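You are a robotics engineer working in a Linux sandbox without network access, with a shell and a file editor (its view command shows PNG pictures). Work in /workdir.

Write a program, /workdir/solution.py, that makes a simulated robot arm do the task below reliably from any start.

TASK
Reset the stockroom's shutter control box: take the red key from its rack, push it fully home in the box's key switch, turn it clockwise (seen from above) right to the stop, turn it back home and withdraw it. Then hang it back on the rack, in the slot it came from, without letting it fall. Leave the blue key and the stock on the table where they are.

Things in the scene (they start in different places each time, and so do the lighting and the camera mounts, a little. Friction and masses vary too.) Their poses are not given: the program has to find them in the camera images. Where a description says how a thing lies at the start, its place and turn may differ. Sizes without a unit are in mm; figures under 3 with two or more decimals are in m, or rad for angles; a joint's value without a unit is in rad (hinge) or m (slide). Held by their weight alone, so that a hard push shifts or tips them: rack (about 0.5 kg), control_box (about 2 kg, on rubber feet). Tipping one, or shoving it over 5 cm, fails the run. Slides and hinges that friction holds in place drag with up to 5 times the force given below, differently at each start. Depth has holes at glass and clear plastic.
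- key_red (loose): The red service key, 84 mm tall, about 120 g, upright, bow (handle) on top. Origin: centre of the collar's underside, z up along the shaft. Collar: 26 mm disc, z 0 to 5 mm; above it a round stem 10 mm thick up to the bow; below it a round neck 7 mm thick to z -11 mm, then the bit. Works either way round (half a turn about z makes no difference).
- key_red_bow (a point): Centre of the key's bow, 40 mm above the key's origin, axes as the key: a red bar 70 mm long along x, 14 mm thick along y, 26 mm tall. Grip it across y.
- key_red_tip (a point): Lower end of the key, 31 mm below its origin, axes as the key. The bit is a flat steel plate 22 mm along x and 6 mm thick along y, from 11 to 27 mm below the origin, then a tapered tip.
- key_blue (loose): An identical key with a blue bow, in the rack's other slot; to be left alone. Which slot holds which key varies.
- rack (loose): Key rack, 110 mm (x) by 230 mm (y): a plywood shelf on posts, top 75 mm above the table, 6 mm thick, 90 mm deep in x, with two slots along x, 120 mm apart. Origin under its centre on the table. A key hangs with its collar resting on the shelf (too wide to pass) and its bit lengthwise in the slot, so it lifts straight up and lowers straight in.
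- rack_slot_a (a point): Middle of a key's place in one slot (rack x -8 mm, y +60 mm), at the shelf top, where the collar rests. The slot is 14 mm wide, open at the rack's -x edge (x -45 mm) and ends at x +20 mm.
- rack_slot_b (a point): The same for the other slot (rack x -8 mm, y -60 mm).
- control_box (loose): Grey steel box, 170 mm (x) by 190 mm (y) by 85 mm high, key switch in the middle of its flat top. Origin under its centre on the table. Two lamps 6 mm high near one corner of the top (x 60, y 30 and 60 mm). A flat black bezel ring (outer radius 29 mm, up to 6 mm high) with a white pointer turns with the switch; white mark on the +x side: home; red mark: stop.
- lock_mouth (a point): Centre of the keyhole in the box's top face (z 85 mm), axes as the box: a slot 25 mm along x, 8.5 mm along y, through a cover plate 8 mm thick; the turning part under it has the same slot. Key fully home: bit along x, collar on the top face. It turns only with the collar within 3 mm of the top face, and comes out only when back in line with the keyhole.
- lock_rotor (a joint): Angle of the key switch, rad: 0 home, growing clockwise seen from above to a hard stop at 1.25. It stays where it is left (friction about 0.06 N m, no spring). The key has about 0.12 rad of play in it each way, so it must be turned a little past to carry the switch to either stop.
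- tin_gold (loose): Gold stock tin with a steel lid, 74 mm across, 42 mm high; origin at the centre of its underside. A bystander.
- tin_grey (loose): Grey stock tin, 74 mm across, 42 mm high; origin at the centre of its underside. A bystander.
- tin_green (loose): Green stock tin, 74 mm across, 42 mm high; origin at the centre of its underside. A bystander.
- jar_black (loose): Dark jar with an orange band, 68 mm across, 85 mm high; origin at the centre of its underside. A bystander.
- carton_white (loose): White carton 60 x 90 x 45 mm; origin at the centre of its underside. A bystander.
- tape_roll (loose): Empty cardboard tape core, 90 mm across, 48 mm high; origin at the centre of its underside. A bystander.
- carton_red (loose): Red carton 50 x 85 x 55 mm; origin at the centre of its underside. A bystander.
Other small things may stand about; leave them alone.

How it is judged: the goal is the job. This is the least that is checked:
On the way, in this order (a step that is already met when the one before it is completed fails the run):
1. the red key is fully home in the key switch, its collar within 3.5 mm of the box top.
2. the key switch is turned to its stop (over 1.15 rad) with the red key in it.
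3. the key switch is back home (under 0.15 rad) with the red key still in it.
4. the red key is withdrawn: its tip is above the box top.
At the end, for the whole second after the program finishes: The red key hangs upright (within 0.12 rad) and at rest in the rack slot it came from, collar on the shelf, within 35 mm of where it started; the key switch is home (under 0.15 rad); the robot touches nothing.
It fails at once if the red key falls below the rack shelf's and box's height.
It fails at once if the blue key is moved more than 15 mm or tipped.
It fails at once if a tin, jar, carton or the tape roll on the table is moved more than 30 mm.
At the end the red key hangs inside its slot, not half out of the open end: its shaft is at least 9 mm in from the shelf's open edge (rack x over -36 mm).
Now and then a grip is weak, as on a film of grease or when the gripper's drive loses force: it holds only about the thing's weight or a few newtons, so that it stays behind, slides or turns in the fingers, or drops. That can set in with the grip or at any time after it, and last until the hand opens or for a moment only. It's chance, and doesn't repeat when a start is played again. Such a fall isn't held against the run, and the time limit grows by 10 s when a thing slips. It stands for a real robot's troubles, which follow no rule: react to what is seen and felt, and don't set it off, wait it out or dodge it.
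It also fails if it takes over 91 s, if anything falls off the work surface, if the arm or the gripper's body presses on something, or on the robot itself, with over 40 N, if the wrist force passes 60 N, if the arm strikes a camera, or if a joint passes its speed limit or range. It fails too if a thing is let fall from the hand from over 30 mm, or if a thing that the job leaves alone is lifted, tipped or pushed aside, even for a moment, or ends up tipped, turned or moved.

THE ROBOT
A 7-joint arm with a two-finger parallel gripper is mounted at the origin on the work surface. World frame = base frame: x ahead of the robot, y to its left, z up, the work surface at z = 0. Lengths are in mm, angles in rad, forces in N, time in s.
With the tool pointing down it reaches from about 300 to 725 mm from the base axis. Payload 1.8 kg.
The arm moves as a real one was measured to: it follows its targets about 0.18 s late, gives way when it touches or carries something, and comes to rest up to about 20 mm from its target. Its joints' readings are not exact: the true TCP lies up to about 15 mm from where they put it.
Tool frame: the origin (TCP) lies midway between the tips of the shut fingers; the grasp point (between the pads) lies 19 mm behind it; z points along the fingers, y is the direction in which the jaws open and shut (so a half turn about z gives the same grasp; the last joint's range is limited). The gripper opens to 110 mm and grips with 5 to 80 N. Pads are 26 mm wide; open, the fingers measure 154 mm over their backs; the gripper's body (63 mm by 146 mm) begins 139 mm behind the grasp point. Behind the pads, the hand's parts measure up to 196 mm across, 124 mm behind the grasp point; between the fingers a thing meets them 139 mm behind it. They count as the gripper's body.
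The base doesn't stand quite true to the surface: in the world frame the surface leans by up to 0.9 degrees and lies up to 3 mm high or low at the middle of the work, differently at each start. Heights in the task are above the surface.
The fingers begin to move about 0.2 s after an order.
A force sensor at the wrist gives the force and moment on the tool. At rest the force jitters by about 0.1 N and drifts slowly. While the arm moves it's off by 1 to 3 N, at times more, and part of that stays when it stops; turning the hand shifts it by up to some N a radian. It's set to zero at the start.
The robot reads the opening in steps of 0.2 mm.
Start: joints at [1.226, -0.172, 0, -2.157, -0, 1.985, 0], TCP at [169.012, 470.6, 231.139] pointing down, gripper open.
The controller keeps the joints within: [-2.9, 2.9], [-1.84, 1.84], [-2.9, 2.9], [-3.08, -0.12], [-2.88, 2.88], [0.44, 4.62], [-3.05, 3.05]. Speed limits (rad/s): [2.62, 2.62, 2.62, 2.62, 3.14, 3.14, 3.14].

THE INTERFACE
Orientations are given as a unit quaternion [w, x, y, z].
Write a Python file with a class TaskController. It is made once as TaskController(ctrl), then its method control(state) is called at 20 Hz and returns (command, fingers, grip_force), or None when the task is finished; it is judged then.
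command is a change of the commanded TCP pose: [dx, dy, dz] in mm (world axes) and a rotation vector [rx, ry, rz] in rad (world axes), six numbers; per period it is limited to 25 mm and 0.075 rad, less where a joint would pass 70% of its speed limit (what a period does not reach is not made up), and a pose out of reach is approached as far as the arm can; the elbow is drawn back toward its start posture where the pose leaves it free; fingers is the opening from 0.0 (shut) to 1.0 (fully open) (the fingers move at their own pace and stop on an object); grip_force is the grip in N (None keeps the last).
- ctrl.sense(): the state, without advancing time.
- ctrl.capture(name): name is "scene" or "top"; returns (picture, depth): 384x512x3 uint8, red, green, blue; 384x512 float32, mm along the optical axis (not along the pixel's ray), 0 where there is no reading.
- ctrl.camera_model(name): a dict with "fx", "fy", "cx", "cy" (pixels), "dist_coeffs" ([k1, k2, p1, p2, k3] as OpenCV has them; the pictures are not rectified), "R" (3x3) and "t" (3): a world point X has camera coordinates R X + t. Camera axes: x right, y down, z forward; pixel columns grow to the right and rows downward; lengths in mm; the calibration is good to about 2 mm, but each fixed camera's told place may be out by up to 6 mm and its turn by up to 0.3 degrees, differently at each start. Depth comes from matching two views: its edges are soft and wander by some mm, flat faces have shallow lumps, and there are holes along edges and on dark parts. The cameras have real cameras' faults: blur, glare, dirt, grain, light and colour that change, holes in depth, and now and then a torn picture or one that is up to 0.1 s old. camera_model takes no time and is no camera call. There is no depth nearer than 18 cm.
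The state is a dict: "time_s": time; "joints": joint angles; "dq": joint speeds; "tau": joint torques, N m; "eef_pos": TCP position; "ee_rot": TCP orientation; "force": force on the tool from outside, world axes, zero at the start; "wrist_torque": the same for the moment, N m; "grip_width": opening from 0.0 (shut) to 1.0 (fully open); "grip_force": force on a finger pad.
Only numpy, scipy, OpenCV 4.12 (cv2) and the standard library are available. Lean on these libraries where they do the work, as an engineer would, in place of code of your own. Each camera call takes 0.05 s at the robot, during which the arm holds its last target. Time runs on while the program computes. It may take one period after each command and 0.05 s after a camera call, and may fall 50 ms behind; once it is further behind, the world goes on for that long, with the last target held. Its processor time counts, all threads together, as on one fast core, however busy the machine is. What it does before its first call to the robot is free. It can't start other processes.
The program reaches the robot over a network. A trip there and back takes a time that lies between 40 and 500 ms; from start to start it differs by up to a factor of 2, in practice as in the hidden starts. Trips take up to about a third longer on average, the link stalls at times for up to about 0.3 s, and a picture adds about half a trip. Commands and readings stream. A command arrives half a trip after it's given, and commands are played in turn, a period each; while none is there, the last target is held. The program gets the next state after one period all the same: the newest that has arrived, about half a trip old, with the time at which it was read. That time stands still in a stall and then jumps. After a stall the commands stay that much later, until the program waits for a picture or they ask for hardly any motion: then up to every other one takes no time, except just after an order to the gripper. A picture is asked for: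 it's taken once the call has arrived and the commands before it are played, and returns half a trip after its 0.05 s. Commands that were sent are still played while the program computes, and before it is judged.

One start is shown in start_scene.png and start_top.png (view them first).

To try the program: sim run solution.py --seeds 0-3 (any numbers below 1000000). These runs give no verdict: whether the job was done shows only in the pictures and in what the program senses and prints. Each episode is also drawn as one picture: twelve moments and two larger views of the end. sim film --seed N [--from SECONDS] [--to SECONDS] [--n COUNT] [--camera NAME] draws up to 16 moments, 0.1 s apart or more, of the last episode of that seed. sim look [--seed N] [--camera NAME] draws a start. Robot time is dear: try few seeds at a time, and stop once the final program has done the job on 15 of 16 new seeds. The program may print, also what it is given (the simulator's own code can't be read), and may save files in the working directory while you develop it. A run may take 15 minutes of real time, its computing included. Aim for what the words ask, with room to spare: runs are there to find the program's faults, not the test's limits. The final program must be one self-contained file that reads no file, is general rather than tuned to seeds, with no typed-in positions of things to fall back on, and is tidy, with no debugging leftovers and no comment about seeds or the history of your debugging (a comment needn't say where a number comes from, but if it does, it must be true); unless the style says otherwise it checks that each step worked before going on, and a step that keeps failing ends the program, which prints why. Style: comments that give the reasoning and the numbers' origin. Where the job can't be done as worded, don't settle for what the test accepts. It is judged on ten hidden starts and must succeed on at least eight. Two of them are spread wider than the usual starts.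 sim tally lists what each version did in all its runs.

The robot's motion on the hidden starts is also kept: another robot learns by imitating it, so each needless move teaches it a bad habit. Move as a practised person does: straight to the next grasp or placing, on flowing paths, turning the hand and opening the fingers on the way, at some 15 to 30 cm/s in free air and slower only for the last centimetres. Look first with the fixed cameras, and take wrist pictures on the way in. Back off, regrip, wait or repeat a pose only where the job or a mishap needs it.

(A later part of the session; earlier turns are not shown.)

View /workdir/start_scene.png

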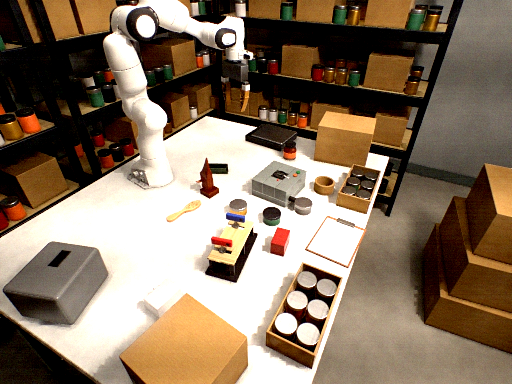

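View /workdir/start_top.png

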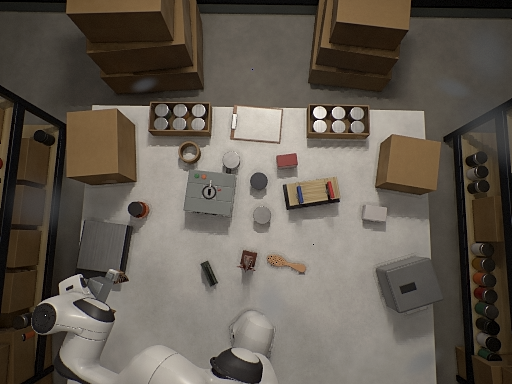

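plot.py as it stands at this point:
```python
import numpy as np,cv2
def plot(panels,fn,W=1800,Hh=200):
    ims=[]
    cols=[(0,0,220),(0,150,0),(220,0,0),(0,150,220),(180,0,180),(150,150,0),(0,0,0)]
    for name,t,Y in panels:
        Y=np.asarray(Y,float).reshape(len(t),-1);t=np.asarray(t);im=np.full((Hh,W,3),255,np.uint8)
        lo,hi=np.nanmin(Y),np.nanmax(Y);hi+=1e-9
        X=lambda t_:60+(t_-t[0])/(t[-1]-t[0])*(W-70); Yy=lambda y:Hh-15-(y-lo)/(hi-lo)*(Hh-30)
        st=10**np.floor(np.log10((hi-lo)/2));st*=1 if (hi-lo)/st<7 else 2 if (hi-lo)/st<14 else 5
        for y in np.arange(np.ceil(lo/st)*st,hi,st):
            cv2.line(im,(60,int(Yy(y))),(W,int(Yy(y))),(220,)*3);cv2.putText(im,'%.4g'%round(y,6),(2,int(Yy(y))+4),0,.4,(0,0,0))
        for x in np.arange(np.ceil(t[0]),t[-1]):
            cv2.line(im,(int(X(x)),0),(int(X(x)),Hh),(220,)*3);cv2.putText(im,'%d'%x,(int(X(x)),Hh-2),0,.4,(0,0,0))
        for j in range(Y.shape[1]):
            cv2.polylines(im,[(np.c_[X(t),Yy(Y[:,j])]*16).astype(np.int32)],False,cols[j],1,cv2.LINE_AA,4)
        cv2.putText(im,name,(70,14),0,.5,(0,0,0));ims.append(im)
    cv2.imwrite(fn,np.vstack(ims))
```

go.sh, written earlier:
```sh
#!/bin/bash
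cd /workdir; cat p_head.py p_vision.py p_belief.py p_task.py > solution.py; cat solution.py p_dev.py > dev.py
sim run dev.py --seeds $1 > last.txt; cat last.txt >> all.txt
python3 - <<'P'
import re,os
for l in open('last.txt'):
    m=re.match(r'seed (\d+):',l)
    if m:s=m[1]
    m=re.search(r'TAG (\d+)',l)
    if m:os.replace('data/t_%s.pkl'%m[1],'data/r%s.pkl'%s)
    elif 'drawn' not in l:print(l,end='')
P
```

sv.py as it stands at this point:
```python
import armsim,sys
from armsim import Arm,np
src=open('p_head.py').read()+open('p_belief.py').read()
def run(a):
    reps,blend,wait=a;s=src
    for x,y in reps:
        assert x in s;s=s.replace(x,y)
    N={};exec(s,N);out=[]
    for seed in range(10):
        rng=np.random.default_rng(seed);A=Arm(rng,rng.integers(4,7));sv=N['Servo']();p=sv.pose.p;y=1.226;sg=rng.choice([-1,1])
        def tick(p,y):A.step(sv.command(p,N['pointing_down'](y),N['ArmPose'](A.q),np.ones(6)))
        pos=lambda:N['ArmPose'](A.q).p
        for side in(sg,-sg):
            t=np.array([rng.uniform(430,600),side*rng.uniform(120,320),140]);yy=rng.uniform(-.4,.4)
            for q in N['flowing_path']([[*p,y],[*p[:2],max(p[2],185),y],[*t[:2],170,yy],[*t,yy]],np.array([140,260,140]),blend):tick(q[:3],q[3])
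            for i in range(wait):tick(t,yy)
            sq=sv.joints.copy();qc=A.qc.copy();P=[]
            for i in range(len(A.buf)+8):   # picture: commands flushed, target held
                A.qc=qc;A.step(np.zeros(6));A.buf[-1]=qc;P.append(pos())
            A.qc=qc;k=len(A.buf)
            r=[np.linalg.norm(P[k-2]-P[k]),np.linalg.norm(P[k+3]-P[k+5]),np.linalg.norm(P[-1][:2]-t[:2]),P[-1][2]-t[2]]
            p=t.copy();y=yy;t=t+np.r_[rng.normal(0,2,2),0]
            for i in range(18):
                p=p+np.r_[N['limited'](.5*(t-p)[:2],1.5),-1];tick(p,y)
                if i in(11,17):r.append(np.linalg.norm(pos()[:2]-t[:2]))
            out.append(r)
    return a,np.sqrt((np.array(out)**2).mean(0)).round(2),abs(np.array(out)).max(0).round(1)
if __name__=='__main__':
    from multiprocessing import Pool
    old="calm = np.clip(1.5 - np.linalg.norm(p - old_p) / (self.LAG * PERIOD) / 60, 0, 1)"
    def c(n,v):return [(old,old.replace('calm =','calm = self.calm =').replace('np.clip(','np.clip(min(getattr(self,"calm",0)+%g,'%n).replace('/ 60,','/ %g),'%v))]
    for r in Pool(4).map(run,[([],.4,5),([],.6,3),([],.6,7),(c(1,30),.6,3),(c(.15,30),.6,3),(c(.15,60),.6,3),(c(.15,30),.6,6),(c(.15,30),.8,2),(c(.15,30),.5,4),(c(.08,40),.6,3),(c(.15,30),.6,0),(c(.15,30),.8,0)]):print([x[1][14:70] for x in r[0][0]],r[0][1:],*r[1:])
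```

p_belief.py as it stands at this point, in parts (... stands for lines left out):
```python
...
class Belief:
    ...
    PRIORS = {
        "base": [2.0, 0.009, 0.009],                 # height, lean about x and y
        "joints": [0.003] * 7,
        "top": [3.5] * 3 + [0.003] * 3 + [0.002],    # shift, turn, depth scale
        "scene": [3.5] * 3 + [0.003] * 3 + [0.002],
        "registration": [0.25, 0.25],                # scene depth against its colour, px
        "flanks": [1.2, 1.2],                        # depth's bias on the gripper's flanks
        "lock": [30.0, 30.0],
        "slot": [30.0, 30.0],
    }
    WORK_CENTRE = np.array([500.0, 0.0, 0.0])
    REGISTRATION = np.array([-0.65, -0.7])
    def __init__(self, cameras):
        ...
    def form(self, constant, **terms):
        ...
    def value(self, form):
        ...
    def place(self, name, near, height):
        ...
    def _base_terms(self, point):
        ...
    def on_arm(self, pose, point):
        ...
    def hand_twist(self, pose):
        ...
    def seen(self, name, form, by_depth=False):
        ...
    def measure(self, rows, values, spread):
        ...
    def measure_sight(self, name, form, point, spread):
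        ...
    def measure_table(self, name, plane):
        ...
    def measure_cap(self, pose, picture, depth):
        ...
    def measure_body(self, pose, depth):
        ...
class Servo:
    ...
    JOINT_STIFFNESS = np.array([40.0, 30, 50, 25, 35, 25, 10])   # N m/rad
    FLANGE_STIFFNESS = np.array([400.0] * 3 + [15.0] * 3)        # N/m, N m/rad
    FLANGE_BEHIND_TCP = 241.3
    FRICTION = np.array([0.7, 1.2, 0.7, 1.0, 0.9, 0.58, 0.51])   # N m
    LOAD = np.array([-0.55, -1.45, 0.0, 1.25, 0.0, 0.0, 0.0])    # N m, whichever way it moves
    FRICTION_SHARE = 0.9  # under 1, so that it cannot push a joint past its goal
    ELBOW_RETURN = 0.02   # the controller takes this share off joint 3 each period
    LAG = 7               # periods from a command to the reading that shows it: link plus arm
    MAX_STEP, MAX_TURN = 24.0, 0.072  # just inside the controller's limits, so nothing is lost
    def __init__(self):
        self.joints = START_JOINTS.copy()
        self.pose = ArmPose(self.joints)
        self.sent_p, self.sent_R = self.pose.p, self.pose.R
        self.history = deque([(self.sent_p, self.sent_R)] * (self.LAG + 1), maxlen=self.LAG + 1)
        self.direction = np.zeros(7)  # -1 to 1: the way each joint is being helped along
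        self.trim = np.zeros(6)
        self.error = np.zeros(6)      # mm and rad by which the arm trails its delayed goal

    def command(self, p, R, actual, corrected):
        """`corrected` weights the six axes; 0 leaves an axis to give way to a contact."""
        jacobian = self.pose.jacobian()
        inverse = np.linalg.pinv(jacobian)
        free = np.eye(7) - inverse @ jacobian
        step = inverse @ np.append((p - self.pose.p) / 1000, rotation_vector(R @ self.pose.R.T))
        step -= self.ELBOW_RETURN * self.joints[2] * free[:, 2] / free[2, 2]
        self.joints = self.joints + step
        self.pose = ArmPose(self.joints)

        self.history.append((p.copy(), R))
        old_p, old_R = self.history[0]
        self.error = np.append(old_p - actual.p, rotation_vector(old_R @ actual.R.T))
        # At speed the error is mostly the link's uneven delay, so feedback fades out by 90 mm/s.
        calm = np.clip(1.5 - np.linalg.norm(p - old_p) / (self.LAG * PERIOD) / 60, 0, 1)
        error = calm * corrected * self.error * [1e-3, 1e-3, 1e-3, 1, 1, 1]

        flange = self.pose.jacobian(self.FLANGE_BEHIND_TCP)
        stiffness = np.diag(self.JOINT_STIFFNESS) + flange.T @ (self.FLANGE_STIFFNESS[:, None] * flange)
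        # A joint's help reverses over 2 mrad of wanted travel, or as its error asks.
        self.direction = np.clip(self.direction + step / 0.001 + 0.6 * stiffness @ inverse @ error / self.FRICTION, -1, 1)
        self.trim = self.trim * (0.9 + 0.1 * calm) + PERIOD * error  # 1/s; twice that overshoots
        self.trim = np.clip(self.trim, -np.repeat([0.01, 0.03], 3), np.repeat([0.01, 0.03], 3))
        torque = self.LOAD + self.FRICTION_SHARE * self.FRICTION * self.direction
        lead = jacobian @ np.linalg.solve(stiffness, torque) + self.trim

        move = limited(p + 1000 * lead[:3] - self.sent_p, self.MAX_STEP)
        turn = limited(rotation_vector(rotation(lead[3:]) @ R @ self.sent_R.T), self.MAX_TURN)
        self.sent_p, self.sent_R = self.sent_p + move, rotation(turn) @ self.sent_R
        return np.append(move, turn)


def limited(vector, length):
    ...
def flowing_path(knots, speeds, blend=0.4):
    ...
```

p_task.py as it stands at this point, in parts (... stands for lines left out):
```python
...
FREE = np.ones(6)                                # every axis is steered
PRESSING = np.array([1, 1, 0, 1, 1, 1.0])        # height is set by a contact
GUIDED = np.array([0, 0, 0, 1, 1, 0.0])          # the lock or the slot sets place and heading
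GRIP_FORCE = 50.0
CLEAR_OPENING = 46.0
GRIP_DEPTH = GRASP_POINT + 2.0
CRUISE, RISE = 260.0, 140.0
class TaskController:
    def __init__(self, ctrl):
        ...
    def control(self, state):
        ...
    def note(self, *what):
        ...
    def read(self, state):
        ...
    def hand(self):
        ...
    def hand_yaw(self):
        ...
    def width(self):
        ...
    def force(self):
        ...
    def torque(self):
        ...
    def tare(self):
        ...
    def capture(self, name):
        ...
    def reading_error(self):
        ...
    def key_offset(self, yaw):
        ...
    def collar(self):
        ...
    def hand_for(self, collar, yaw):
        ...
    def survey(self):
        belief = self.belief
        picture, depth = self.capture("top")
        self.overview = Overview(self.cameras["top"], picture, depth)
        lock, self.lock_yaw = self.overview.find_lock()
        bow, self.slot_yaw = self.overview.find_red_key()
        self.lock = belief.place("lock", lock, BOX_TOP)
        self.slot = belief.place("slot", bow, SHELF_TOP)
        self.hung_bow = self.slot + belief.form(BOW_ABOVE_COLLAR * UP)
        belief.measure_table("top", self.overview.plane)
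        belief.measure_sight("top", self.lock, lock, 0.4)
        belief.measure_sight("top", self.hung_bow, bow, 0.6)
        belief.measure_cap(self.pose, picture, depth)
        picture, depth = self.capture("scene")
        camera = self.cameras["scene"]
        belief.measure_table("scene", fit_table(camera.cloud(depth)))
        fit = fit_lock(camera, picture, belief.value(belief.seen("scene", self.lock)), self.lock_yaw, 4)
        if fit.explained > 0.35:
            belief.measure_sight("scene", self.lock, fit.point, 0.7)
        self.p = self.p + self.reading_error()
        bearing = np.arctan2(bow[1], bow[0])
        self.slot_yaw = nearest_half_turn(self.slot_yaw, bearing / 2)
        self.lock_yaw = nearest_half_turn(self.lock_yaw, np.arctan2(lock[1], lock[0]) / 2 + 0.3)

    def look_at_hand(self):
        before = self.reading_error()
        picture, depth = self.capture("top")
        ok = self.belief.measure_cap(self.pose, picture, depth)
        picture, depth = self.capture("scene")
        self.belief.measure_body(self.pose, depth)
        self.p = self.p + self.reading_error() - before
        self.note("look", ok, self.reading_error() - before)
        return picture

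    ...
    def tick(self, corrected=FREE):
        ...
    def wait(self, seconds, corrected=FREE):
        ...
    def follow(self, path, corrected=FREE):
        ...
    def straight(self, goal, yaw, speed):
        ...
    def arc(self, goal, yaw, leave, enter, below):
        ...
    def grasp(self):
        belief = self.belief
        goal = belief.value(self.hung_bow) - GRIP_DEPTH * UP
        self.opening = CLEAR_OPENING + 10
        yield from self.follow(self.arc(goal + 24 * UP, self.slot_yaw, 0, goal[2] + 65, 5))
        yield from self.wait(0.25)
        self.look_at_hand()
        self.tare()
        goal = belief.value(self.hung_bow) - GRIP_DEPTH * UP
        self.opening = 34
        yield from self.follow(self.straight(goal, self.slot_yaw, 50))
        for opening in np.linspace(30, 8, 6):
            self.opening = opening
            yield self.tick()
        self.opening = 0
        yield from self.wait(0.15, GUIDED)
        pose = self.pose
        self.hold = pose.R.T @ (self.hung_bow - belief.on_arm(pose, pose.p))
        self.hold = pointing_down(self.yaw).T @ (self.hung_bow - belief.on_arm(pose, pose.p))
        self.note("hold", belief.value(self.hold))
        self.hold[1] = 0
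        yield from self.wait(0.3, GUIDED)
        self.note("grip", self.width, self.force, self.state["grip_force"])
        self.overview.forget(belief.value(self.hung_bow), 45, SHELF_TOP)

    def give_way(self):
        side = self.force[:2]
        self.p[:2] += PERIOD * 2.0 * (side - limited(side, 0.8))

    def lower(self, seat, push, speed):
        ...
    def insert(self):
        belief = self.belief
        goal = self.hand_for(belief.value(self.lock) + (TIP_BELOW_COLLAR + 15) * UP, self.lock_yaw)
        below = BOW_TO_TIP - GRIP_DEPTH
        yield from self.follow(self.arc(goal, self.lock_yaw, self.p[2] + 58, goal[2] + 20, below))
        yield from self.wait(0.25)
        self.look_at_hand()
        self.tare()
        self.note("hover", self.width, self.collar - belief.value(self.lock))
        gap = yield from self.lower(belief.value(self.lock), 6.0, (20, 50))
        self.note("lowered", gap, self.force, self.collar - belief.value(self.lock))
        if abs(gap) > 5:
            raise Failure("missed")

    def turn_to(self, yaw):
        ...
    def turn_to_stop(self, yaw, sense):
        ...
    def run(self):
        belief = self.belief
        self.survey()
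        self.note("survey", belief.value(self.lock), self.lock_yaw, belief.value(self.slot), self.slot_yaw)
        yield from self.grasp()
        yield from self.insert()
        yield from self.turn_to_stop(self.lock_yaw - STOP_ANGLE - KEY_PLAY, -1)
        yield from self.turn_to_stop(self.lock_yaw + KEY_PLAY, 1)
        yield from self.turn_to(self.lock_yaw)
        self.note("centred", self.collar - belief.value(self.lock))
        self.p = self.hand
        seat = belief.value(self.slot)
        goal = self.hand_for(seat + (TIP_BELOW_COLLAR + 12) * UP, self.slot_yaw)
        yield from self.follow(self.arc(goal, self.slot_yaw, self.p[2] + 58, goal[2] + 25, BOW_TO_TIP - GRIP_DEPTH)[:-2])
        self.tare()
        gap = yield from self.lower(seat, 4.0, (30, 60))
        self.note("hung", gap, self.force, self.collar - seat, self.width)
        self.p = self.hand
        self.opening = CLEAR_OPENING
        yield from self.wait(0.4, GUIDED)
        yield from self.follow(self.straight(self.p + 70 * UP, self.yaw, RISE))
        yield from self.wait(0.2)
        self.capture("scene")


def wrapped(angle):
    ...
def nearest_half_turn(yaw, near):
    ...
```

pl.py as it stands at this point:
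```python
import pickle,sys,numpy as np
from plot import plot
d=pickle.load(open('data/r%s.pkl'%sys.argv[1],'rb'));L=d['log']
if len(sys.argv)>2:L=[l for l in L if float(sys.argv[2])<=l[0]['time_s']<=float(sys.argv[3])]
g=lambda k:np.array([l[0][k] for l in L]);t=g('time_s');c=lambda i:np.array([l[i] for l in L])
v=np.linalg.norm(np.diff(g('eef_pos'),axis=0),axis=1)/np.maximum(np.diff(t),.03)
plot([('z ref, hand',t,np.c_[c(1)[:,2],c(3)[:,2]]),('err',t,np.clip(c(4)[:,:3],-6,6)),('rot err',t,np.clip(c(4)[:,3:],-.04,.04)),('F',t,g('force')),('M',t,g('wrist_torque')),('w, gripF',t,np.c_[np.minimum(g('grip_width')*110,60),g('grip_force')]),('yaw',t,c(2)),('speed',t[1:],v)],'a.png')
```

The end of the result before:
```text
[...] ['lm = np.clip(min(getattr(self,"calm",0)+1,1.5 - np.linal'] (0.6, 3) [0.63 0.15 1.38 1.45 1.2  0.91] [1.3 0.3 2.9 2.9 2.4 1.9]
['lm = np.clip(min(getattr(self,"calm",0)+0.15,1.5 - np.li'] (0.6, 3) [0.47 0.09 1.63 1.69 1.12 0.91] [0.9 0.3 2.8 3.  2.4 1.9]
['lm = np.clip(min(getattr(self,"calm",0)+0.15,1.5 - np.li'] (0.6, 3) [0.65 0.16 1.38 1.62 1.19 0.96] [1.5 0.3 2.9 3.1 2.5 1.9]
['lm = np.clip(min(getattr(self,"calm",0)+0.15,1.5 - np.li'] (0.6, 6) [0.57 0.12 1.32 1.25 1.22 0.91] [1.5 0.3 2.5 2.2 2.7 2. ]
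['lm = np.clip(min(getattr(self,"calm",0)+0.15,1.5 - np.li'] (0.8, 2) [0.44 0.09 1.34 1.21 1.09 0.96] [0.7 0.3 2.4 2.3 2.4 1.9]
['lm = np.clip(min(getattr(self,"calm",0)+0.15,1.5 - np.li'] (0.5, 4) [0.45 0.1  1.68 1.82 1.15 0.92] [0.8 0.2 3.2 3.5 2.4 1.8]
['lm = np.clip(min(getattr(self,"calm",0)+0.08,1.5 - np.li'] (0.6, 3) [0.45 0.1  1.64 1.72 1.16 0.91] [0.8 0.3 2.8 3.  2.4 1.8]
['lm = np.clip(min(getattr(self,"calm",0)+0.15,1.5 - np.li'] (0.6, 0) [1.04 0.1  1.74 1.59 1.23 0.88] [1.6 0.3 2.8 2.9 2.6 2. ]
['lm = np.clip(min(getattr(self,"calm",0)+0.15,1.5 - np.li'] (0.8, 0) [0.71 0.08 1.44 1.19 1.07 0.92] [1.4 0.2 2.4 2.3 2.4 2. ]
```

```bash
cd /workdir; python3 - <<'E'
s=open('p_belief.py').read()
s=s.replace("""        # At speed the error is mostly the link's uneven delay, so feedback fades out by 90 mm/s.
        calm = np.clip(1.5 - np.linalg.norm(p - old_p) / (self.LAG * PERIOD) / 60, 0, 1)
""","""        # At speed the error is mostly inertia and the link's uneven delay, so feedback fades out
        # between 25 and 50 mm/s and takes a third of a second to come back.
        speed = np.linalg.norm(p - old_p) / (self.LAG * PERIOD)
        calm = self.calm = np.clip(min(2 - speed / 25, self.calm + 0.15), 0, 1)
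""").replace("        self.trim = np.zeros(6)\n","        self.trim, self.calm = np.zeros(6), 0.0\n").replace("blend=0.4","blend=0.7")
open('p_belief.py','w').write(s)
s=open('p_task.py').read()
s=s.replace("""        picture, depth = self.capture("top")
        ok = self.belief.measure_cap(self.pose, picture, depth)
        picture, depth = self.capture("scene")
        self.belief.measure_body(self.pose, depth)
""","""        picture, depth = self.capture("scene")
        pose = self.pose
        top = self.capture("top")
        ok = self.belief.measure_cap(self.pose, *top)
        self.belief.measure_body(pose, depth)
""").replace("self.wait(0.25)","self.wait(0.2)").replace("self.p[2] + 58","self.p[2] + 68")
s=s.replace("""        self.overview.forget(belief.value(self.hung_bow), 45, SHELF_TOP)
""","""        self.overview.forget(belief.value(self.hung_bow), 45, SHELF_TOP)
        self.capture("scene")
        yield from self.follow(self.straight(self.p + 45 * UP, self.yaw, 100))
        yield from self.wait(0.2)
        self.capture("scene")
""").replace("self.p[2] + 68, goal[2] + 20","self.p[2] + 20, goal[2] + 20")
s=s.replace("""        if abs(gap) > 5:
            raise Failure("missed")
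""","""        if gap > 5:
            self.capture("scene")
            centre, top = self.p.copy(), gap
            angle = 0.0
            self.p[2] += 3
            while self.collar[2] - BOX_TOP > top - 4:
                radius = 3.0 * angle / (2 * np.pi)
                if radius > 18:
                    raise Failure("missed")
                angle += 10 * PERIOD / max(radius, 2)
                self.p[:2] = centre[:2] + radius * np.array([np.cos(angle), np.sin(angle)])
                self.p[2] += PERIOD * 2 * (self.force[2] - 3)
                yield self.tick(PRESSING)
            self.p[:2] = self.hand[:2]
            gap = yield from self.lower(belief.value(self.lock), 6.0, (20, 50))
            self.note("lowered", gap, self.force, self.collar - belief.value(self.lock))
        if abs(gap) > 5:
            raise Failure("missed")
        self.capture("scene"); self.capture("top")
""").replace("""        yield from self.turn_to_stop(self.lock_yaw + KEY_PLAY, 1)""","""        self.capture("scene"); self.capture("top")
        yield from self.turn_to_stop(self.lock_yaw + KEY_PLAY, 1)""")
open('p_task.py','w').write(s)
E
./go.sh 0-3
cat > v9.py <<'E'
exec(open('replay.py').read())
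rows=[]
for sd in sys.argv[1:]:
    d=pickle.load(open('data/r%s.pkl'%sd,'rb'));T=TaskController(Fake(d));T.read(d['log'][0][0]);T.survey();b=T.belief;S=T.cameras['scene'];row=[]
    T.look_at_hand();hold=[n[2][1] for n in d['notes'] if n[2][0]=='hold'][0]*[1,0,1]
    for n,(im,dp),st,i in [p for p in d['pics'] if p[0]=='scene'][1:8]:
        P=ArmPose(st['joints']);h=b.value(b.seen('scene',b.on_arm(P,P.p)));w=st['grip_width']*55;R=b.hand_twist(P)@P.R
        u=np.round(S.project(h)).astype(int);Z=9;o=cv2.resize(im[u[1]-22:u[1]+18,u[0]-15:u[0]+15,::-1],None,fx=Z,fy=Z,interpolation=2)
        for p in [block((13,0,30),(0,s*w,-30)) for s in(1,)]+[block(BOW_HALF,hold),block((0,0,25),hold+[0,0,45])]:cv2.polylines(o,[cv2.convexHull((((S.project(h+p@R.T)-u+[15,22]+.5)*Z)).astype(np.int32))],True,(0,255,0))
        row.append(o)
    rows.append(np.hstack(row+[o*0]*(7-len(row))))
cv2.imwrite('b.png',np.vstack(rows))
E
python3 v9.py 0 1 2 3
```

View /workdir/b.png

```text
seed 0: ran (45.43 s)
  peaks (forces smoothed over 0.04 s; joint_speed as a share of its limit): {'wrist_N': 7.93, 'joint_speed': 0.34}
  printed:
    0.43 survey [ 623.43 -283.74   85.  ] 0.158 [512.62 207.27  75.  ] -0.212
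    3.86 look True [-0.2   0.01 -1.77]
    5.06 hold [ -0.31  -0.29 -21.82]
    5.35 grip 11.697 [-0.26 -0.36  1.66] 49.995
    10.66 look True [-0.33 -0.57 -0.37]
    10.66 hover 11.697 [ 1.32 -0.5  43.67]
    12.01 lowered 31.338 [-1.05  0.23  6.28] [ 0.85 -0.6  31.3 ]
    27.21 lowered 0.972 [-1.21  1.63  3.  ] [ -6.45 -12.39   0.87]
    31.28 stop -1.434 0.511 11.697 [-1.09 -2.77  1.08]
    35.62 stop 0.199 -0.524 11.946 [ -6.3  -12.58   0.62]
    36.57 centred [ -5.88 -11.88   0.78]
    42.26 hung -0.244 [ 0.31 -0.23  3.02] [ 0.17 -1.06 -0.21] 11.697
seed 1: ran (42.44 s, 0.05 s of it while the program computed)
  peaks (forces smoothed over 0.04 s; joint_speed as a share of its limit): {'wrist_N': 8.85, 'joint_speed': 0.35}
  printed:
    0.53 survey [426.19 373.16  85.  ] -0.073 [ 445.95 -239.76   75.  ] 0.23
    5.25 look True [-0.15  1.03 -2.2 ]
    6.45 hold [  0.84   0.07 -21.97]
    6.75 grip 11.697 [-0.36 -0.37  0.01] 49.889
    12.54 look True [0.1  0.02 0.14]
    12.54 hover 11.697 [ 1.86  0.29 43.35]
    14.04 lowered 29.467 [-1.   -1.46  7.22] [ 0.49 -0.06 29.44]
    24.88 lowered -0.248 [-0.69 -0.94  3.37] [10.29 -2.17 -0.25]
    28.60 stop -1.424 0.517 11.697 [ 9.3  -2.95 -0.22]
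    32.83 stop 0.208 -0.517 11.697 [ 9.47 -1.69 -0.34]
    33.77 centred [ 9.68 -1.5  -0.36]
    39.23 hung -0.049 [-0.32  0.41  2.35] [-0.17 -0.76 -0.36] 11.697
seed 2: ran (37.17 s, 0.05 s of it while the program computed)
  peaks (forces smoothed over 0.04 s; joint_speed as a share of its limit): {'wrist_N': 7.02, 'joint_speed': 0.35}
  printed:
    0.43 survey [ 557.34 -166.64   85.  ] -0.308 [565.69 150.44  75.  ] -0.251
    4.08 look True [-0.93  1.04 -1.78]
    5.27 hold [ -0.5   -0.26 -22.67]
    5.56 grip 11.697 [-0.62 -0.24  1.2 ] 49.963
    10.03 look True [-0.49  0.61 -0.14]
    10.03 hover 11.697 [ 0.56  0.77 43.08]
    11.67 lowered 31.015 [-1.05  0.24  6.3 ] [ 1.71 -0.36 31.  ]
    20.63 lowered 0.456 [-0.53 -0.02  4.  ] [-5.54 -6.73  0.58]
    24.38 stop -1.437 0.519 11.697 [ 2.69 -2.24  0.49]
    28.49 stop 0.205 -0.534 11.946 [-3.84 -7.65  0.47]
    29.43 centred [-3.59 -7.68  0.5 ]
    33.89 hung 0.177 [-0.99 -1.07  2.25] [ 0.69 -0.6  -0.42] 11.697
seed 3: ran (29.71 s, 0.05 s of it while the program computed)
  peaks (forces smoothed over 0.04 s; joint_speed as a share of its limit): {'wrist_N': 6.98, 'joint_speed': 0.35}
  printed:
    0.54 survey [502.68 202.26  85.  ] -0.234 [ 425.91 -109.65   75.  ] 0.033
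    4.77 look True [0.54 0.43 0.51]
    6.02 hold [  0.55  -0.25 -21.24]
    6.30 grip 11.697 [-0.22 -0.39  0.1 ] 49.946
    10.99 look True [-0.33 -0.21 -0.26]
    10.99 hover 11.697 [ 1.2  -0.78 43.49]
    13.40 lowered 1.712 [ 0.31 -0.35  3.64] [ 2.95 -0.89  1.76]
    17.18 stop -1.435 0.513 11.697 [9.49 2.95 1.82]
    21.29 stop 0.199 -0.508 11.946 [ 4.03 -2.58  1.86]
    22.24 centred [ 4.09 -2.64  1.88]
    26.58 hung 0.262 [-1.37  1.43  2.93] [-0.27 -1.    0.37] 11.697
4 run
```

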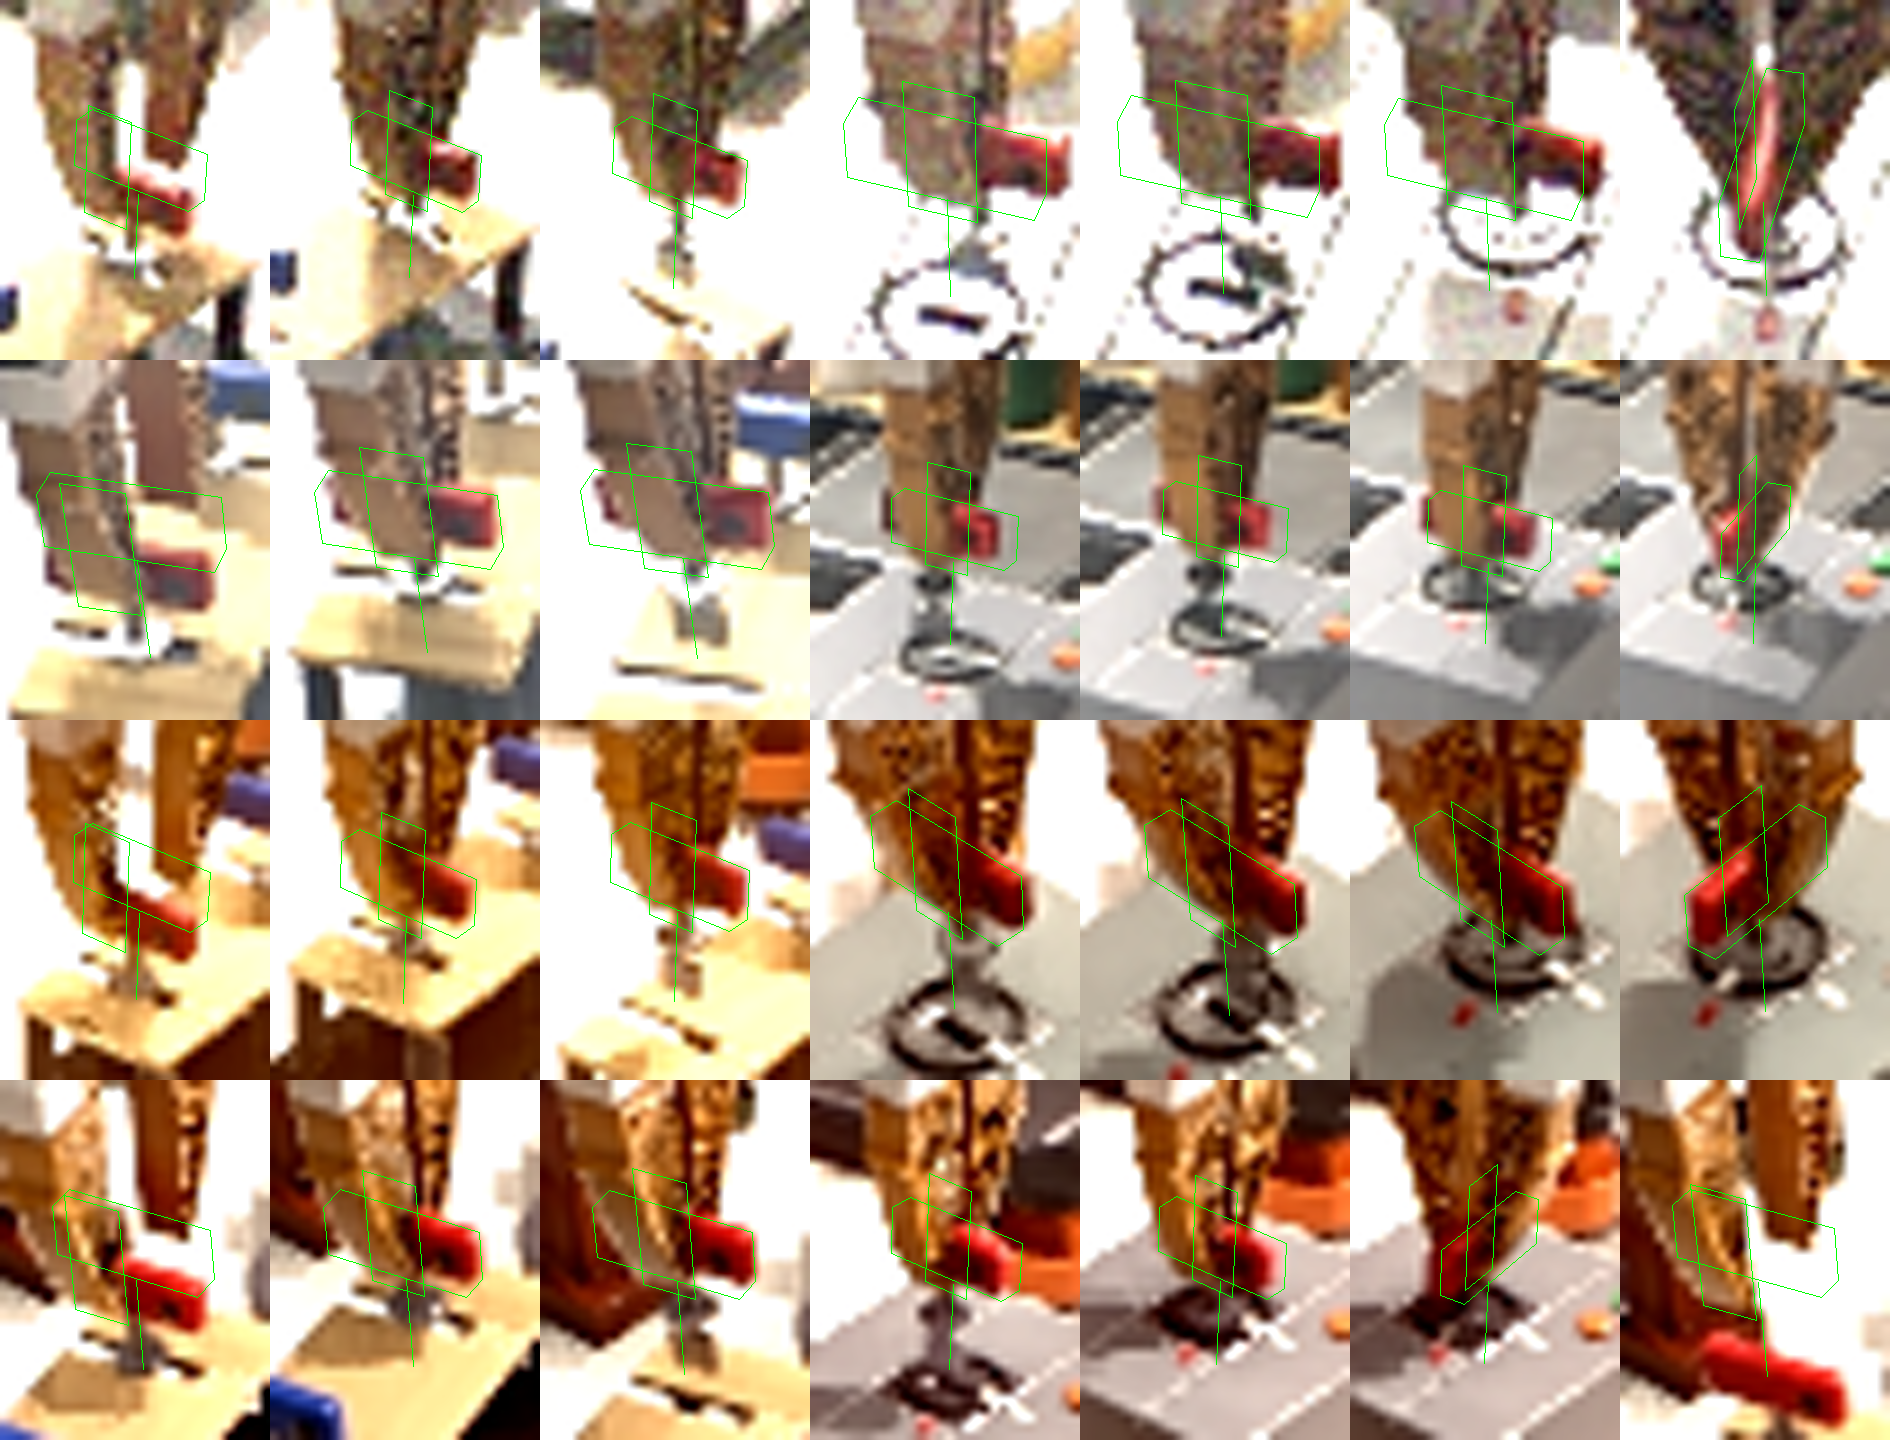

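```bash
cd /workdir; mkdir -p cal; for s in 0 1 2 3; do cp data/r$s.pkl cal/r$s.pkl; done
cat > obs.py <<'E'
# extract raw measurements (cached) from logs
exec(open('solution.py').read())
import pickle,glob,os,sys
from multiprocessing import Pool
CC=np.array([0,0,-418.])
def ext(fs):
    O=[]
    for fn in fs:
        d=pickle.load(open(fn,'rb'));T=Camera(d['m']['top']);S=Camera(d['m']['scene'])
        if 'p2_' in fn: pics=[x for a,b,s in d['pics'] for x in(('top',a,s,0),('scene',b,s,0))]
        else: pics=d['pics']
        tp=[p for p in pics if p[0]=='top'][0];sc=[p for p in pics if p[0]=='scene'][0]
        ov=Overview(T,*tp[1]);l,ly=ov.find_lock();k,ky=ov.find_red_key();pl=fit_table(S.cloud(sc[1][1]))
        f=fit_lock(S,sc[1][0],np.r_[l[:2],pl[0]+pl[1:]@l[:2]+85],ly,4)
        O+=[('tab','top',ov.plane),('tab','scene',pl),('lock','top',l),('key','top',k)]
        if f.explained>.35:O.append(('lock','scene',f.point))
        for n,(im,dp),s,i in pics:
            if abs(s['dq']).max()>.06:continue
            P=ArmPose(s['joints'])
            if n=='top':
                c=P.p+P.wrist_R@CC;ax=P.wrist_R@rotation([0,CAP_TILT,0]);m=fit_cap(T,im,c,ax)
                if m is not None:O.append(('cap',s,m,cap_rise(T.cloud(dp),m,ax)))
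                else:print('no cap',fn,i)
            elif s['time_s']>2:O.append(('body',s,fit_body(S,S.cloud(dp),P.p+P.R@BODY_CENTRE,P.R)))
        g=0
        for i,s,w in d.get('notes',[]):
            if w[0]=='hold':g+=1
            if g>1:break
            if w[0]=='hold':O.append(('grasp',s))
            if w[0] in('stop','centred'):O.append(('seated',s))
    return dict(m=d['m'],O=O,name=fs[-1])
if __name__=='__main__':
    ex={'1':'1','2':'33','3':'12'}
    jobs=[(['data/p2_%s.pkl'%ex[f[5:-4]]] if f[5:-4] in ex else [])+[f] for f in sorted(glob.glob('cal/r*.pkl'))]
    pickle.dump(Pool(4).map(ext,jobs),open('cal/obs.pk','wb'))
E
cat > batch.py <<'E'
exec(open('solution.py').read())
import pickle,sys
np.set_printoptions(precision=2,suppress=True,linewidth=190)
D=pickle.load(open('cal/obs.pk','rb'));CC=np.array([0,0,-418.])
cams=[(Camera(d['m']['top']),Camera(d['m']['scene'])) for d in D]
def fit(sq=.002,show=False,sreg=.25,sfl=1.,ssc=.002,**kw):
    GP=dict(capx=5,capy=.3,capz=10,dome=10,bx=10,by=10,bxr=10,byr=10,du=1,dv=1,sag2=1e-9,sag4=1e-9,tz=1e-6,tu=1e-6,tv=1e-6,kx=1e-6,ts=1e-9,ss=1e-9,**{'q%d'%j:.02 for j in range(7)});GP.update(kw)
    names=list(GP);NS=35;G=NS*len(D);n=G+len(names);g={k:G+i for i,k in enumerate(names)}
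    prior=np.r_[np.tile(np.r_[[3.5]*3,[.003]*3,ssc,[3.5]*3,[.003]*3,ssc,np.ones(7)*sq,2,.009,.009,[30]*4,30,.2,30,sreg,sreg,sfl,sfl],len(D)),list(GP.values())]
    rows=[];lab=[]
    def add(a,y,s,l): rows.append((a,y,s));lab.append((si,l))
    for si,d in enumerate(D):
        o=si*NS;T,S=cams[si];cam=dict(top=T,scene=S)
        def camJ(c,X):
            A=np.zeros((3,n));k=o+(0 if c is T else 7);A[:,k:k+3]=np.eye(3);A[:,k+3:k+6]=-cross_matrix(X-c.centre);A[:,k+6]=X-c.centre;A[:,g['ts' if c is T else 'ss']]=X-c.centre
            if c is T:A[:,[g['tu'],g['tv']]]=T.R[:2].T*(T.R[2]@(X-T.centre))/T.K[0,0]
            return A
        def tabJ(X):
            A=np.zeros((3,n));A[:,o+21]=UP;A[:,o+22:o+24]=-cross_matrix(X-[500,0,0])[:,:2];return A
        def dpx(X):
            A=np.zeros((3,n));A[:,[g['du'],g['dv']]]=A[:,o+31:o+33]=S.R[:2].T*(S.R[2]@(X-S.centre))/S.K[0,0];return A
        def arm(P,X,s):
            A=np.zeros((3,n));J=P.point_jacobian(X);A[:,o+14:o+21]=A[:,g['q0']:g['q0']+7]=J;A[:,g['sag2']]=J[:,1]*(s['tau'][1]+38);A[:,g['sag4']]=J[:,3]*(s['tau'][3]-25);return A
        X0={}
        def thing(k):
            A=tabJ(X0[k]);j=o+(24 if k=='lock' else 26);A[:2,j:j+2]=np.eye(2);return A
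        for ob in d['O']:
            k=ob[0]
            if k=='tab':
                for X in block((150,300,0),(500,0,0))[::2]:add((camJ(cam[ob[1]],X)+tabJ(X)+(dpx(X) if ob[1]=='scene' else 0))[2],ob[2][0]+ob[2][1:]@X[:2],.6,k)
            elif k in('lock','key'):
                c=cam[ob[1]];X=X0.setdefault(k,np.r_[ob[2][:2],85 if k=='lock' else 115])
                for e in c.across(X):add(e@(camJ(c,X)+thing(k)),e@(ob[2]-X),.5 if c is T else .7,k)
            else:
                s=ob[1];P=ArmPose(s['joints'])
                if k=='cap':
                    c=P.p+P.wrist_R@CC;ax=P.wrist_R@rotation([0,CAP_TILT,0]);m,r=ob[2:];A=camJ(T,c)+arm(P,c,s);A[:,G:G+3]=P.wrist_R
                    for j,e in enumerate(T.across(c)):add(e@A,e@(m-c),.45,'cap%d'%j)
                    if r is not None:a=ax[:,2]@A;a[g['dome']]=-1;add(a,ax[:,2]@(m-c)+r,.7,'capz')
                elif k=='body':
                    c=P.p+P.R@BODY_CENTRE;A=camJ(S,c)+dpx(c)+arm(P,c,s);view=unit(S.centre-c)@P.R
                    for j,y,cnt in ob[2]:
                        if view[j]<0:continue
                        a=P.R[:,j]@A;a[g['bx']+j]=1;a[o+33+j]=1;a[g['bxr']+j]=(np.linalg.norm(c-S.centre)-1200)/1000;add(a,y,1.4,'body%d'%j)
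                else:
                    b=P.p+P.R@[0,0,-21];A=arm(P,b,s);A[:,o+28:o+31]=P.R
                    if k=='grasp':
                        A-=thing('key');y=X0['key']-b;a=P.R[:,0]@A;a[g['kx']]=1;add(a,P.R[:,0]@y,.6,k);add(A[2],y[2],.4,k)
                    else:
                        A-=thing('lock');A-=tabJ(X0['lock']+40*UP)-tabJ(X0['lock']);y=X0['lock']+40*UP-b
                        for j in range(3):add(A[j],y[j],(1,1,.4)[j],k)
    A=np.array([r[0] for r in rows]);y=np.array([r[1] for r in rows]);s=np.array([r[2] for r in rows]);A=A*prior
    C=np.linalg.inv(A.T@(A/s[:,None]**2)+np.eye(n));z=C@A.T@(y/s**2);r=y-A@z;x=z*prior;sd=np.sqrt(np.diag(C))*prior
    ev=-.5*(((r/s)**2).sum()+(z**2).sum())+.5*np.linalg.slogdet(C)[1]
    print(sq,sreg,sfl,ssc,kw,'logev %.1f'%ev,{k:'%.3g+-%.2g'%(x[g[k]],sd[g[k]]) for k in (names if show else kw)})
    if show:
        for si in range(len(D)):
            o=si*NS;print(D[si]['name'],'cam',x[o:o+3].round(1),(x[o+3:o+7]*1000).round(1),x[o+7:o+10].round(1),(x[o+10:o+14]*1000).round(1),'q',(x[o+14:o+20]*1000).round(1),x[o+28:o+35].round(1))
        for k in sorted({l[1] for l in lab}):print('  ',k,r[[l[1]==k for l in lab]].std().round(2),end='')
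        print()
if __name__=='__main__':
    fit(show=True)
    for q in(1e-5,.0005,.001,.003,.005):fit(q)
    fit(sag2=1e-3,sag4=1e-3);fit(capy=5);fit(tu=1,tv=1);fit(kx=3);fit(ts=.01,ss=.01);fit(sreg=.01);fit(sreg=.5);fit(sfl=.01);fit(sfl=2);fit(ssc=.0005);fit(ssc=.004)
E
export OMP_NUM_THREADS=1 OPENBLAS_NUM_THREADS=1; python3 obs.py; python3 batch.py
cat > pt.py <<'E'
import pickle,sys,numpy as np
exec(open('p_head.py').read())
from plot import plot
P=[]
for sd in sys.argv[1:]:
    d=pickle.load(open('data/r%s.pkl'%sd,'rb'));i0=[n[0] for n in d['notes'] if n[2][0]=='lowered'][-1];i1=[n[0] for n in d['notes'] if n[2][0]=='centred'][-1];ly=[n[2][2] for n in d['notes'] if n[2][0]=='survey'][0]
    L=d['log'][i0:i1+15];t=[l[0]['time_s'] for l in L]
    P+=[('yaw,Mz',t,[[heading(ArmPose(l[0]['joints']).R)-ly,l[0]['wrist_torque'][2]*2] for l in L]),('F',t,[l[0]['force'] for l in L])]
plot(P,'a.png')
E
python3 pt.py 0 1 2 3
```

View /workdir/a.png

```text
0.002 0.25 1.0 0.002 {} logev -412.0 {'capx': '-2.3+-0.96', 'capy': '0.0737+-0.3', 'capz': '-1.28+-1.6', 'dome': '-0.0956+-1.1', 'bx': '0.49+-0.86', 'by': '1.91+-0.94', 'bxr': '1.38+-1.8', 'byr': '-0.736+-1.5', 'du': '-0.198+-0.22', 'dv': '-0.513+-0.19', 'sag2': '-5.12e-14+-1e-09', 'sag4': '9.32e-15+-1e-09', 'tz': '0+-1e-06', 'tu': '-4.06e-12+-1e-06', 'tv': '-3.04e-13+-1e-06', 'kx': '1.92e-12+-1e-06', 'ts': '-6.99e-16+-1e-09', 'ss': '8.03e-16+-1e-09', 'q0': '0.00163+-0.002', 'q1': '0.00524+-0.0014', 'q2': '0.00465+-0.0018', 'q3': '0.00226+-0.0025', 'q4': '0.0281+-0.0019', 'q5': '-0.0208+-0.004', 'q6': '1.45e-16+-0.02'}
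cal/r0.pkl cam [ 4.  -0.4  2.2] [ 2.2 -0.9 -1.5  1.3] [-1.3 -1.2  2.7] [4.  0.8 0.2 1.2] q [-1.3  1.6 -0.1  0.8 -0.1  0.2] [ 7.6  0.  -2.4  0.1 -0.1  0.2 -0.2]
cal/r1.pkl cam [-2.8  2.3 -0.6] [ 5.8  0.6  1.1 -2.9] [ 0.7 -2.7 -2.1] [ 2.6 -2.6 -0.2  1.5] q [ 0.  -0.2  0.1 -0.9  0.3 -0.3] [-0.3  0.  -1.9 -0.1 -0.1  0.2  0.2]
cal/r2.pkl cam [3.5 0.8 3.8] [ 0.1 -2.6 -0.3 -2.6] [-0.9  1.3 -2.1] [ 3.3 -1.2  1.   0.5] q [ 0.5 -0.1  0.   0.7  0.1  0.5] [ 6.3 -0.  -1.6  0.  -0.  -0.2  0.2]
cal/r3.pkl cam [2.2 1.1 3.6] [-4.2  0.9 -0.2  1.4] [-2.   3.2 -1.5] [-3.6 -2.1  0.7 -0.1] q [ 0.8 -1.3 -0.  -0.5  0.1 -0.6] [ 6.5 -0.  -1.3  0.   0.1 -0.2 -0.1]
   body0 0.93   body1 1.28   cap0 0.26   cap1 0.2   capz 0.57   grasp 0.14   key 0.06   lock 0.08   seated 0.29   tab 0.16
1e-05 0.25 1.0 0.002 {} logev -408.1 {}
0.0005 0.25 1.0 0.002 {} logev -408.5 {}
0.001 0.25 1.0 0.002 {} logev -409.4 {}
0.003 0.25 1.0 0.002 {} logev -414.8 {}
0.005 0.25 1.0 0.002 {} logev -420.0 {}
0.002 0.25 1.0 0.002 {'sag2': 0.001, 'sag4': 0.001} logev -414.5 {'sag2': '-8.08e-05+-3.7e-05', 'sag4': '0.000182+-0.00012'}
0.002 0.25 1.0 0.002 {'capy': 5} logev -411.9 {'capy': '2.65+-1.8'}
0.002 0.25 1.0 0.002 {'tu': 1, 'tv': 1} logev -412.9 {'tu': '-0.472+-0.34', 'tv': '-0.122+-0.42'}
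0.002 0.25 1.0 0.002 {'kx': 3} logev -413.1 {'kx': '0.591+-0.56'}
0.002 0.25 1.0 0.002 {'ts': 0.01, 'ss': 0.01} logev -414.4 {'ts': '-0.00128+-0.0014', 'ss': '0.0021+-0.0017'}
0.002 0.01 1.0 0.002 {} logev -410.9 {}
0.002 0.5 1.0 0.002 {} logev -414.1 {}
0.002 0.25 0.01 0.002 {} logev -410.3 {}
0.002 0.25 2 0.002 {} logev -414.3 {}
0.002 0.25 1.0 0.0005 {} logev -421.3 {}
0.002 0.25 1.0 0.004 {} logev -413.7 {}
```

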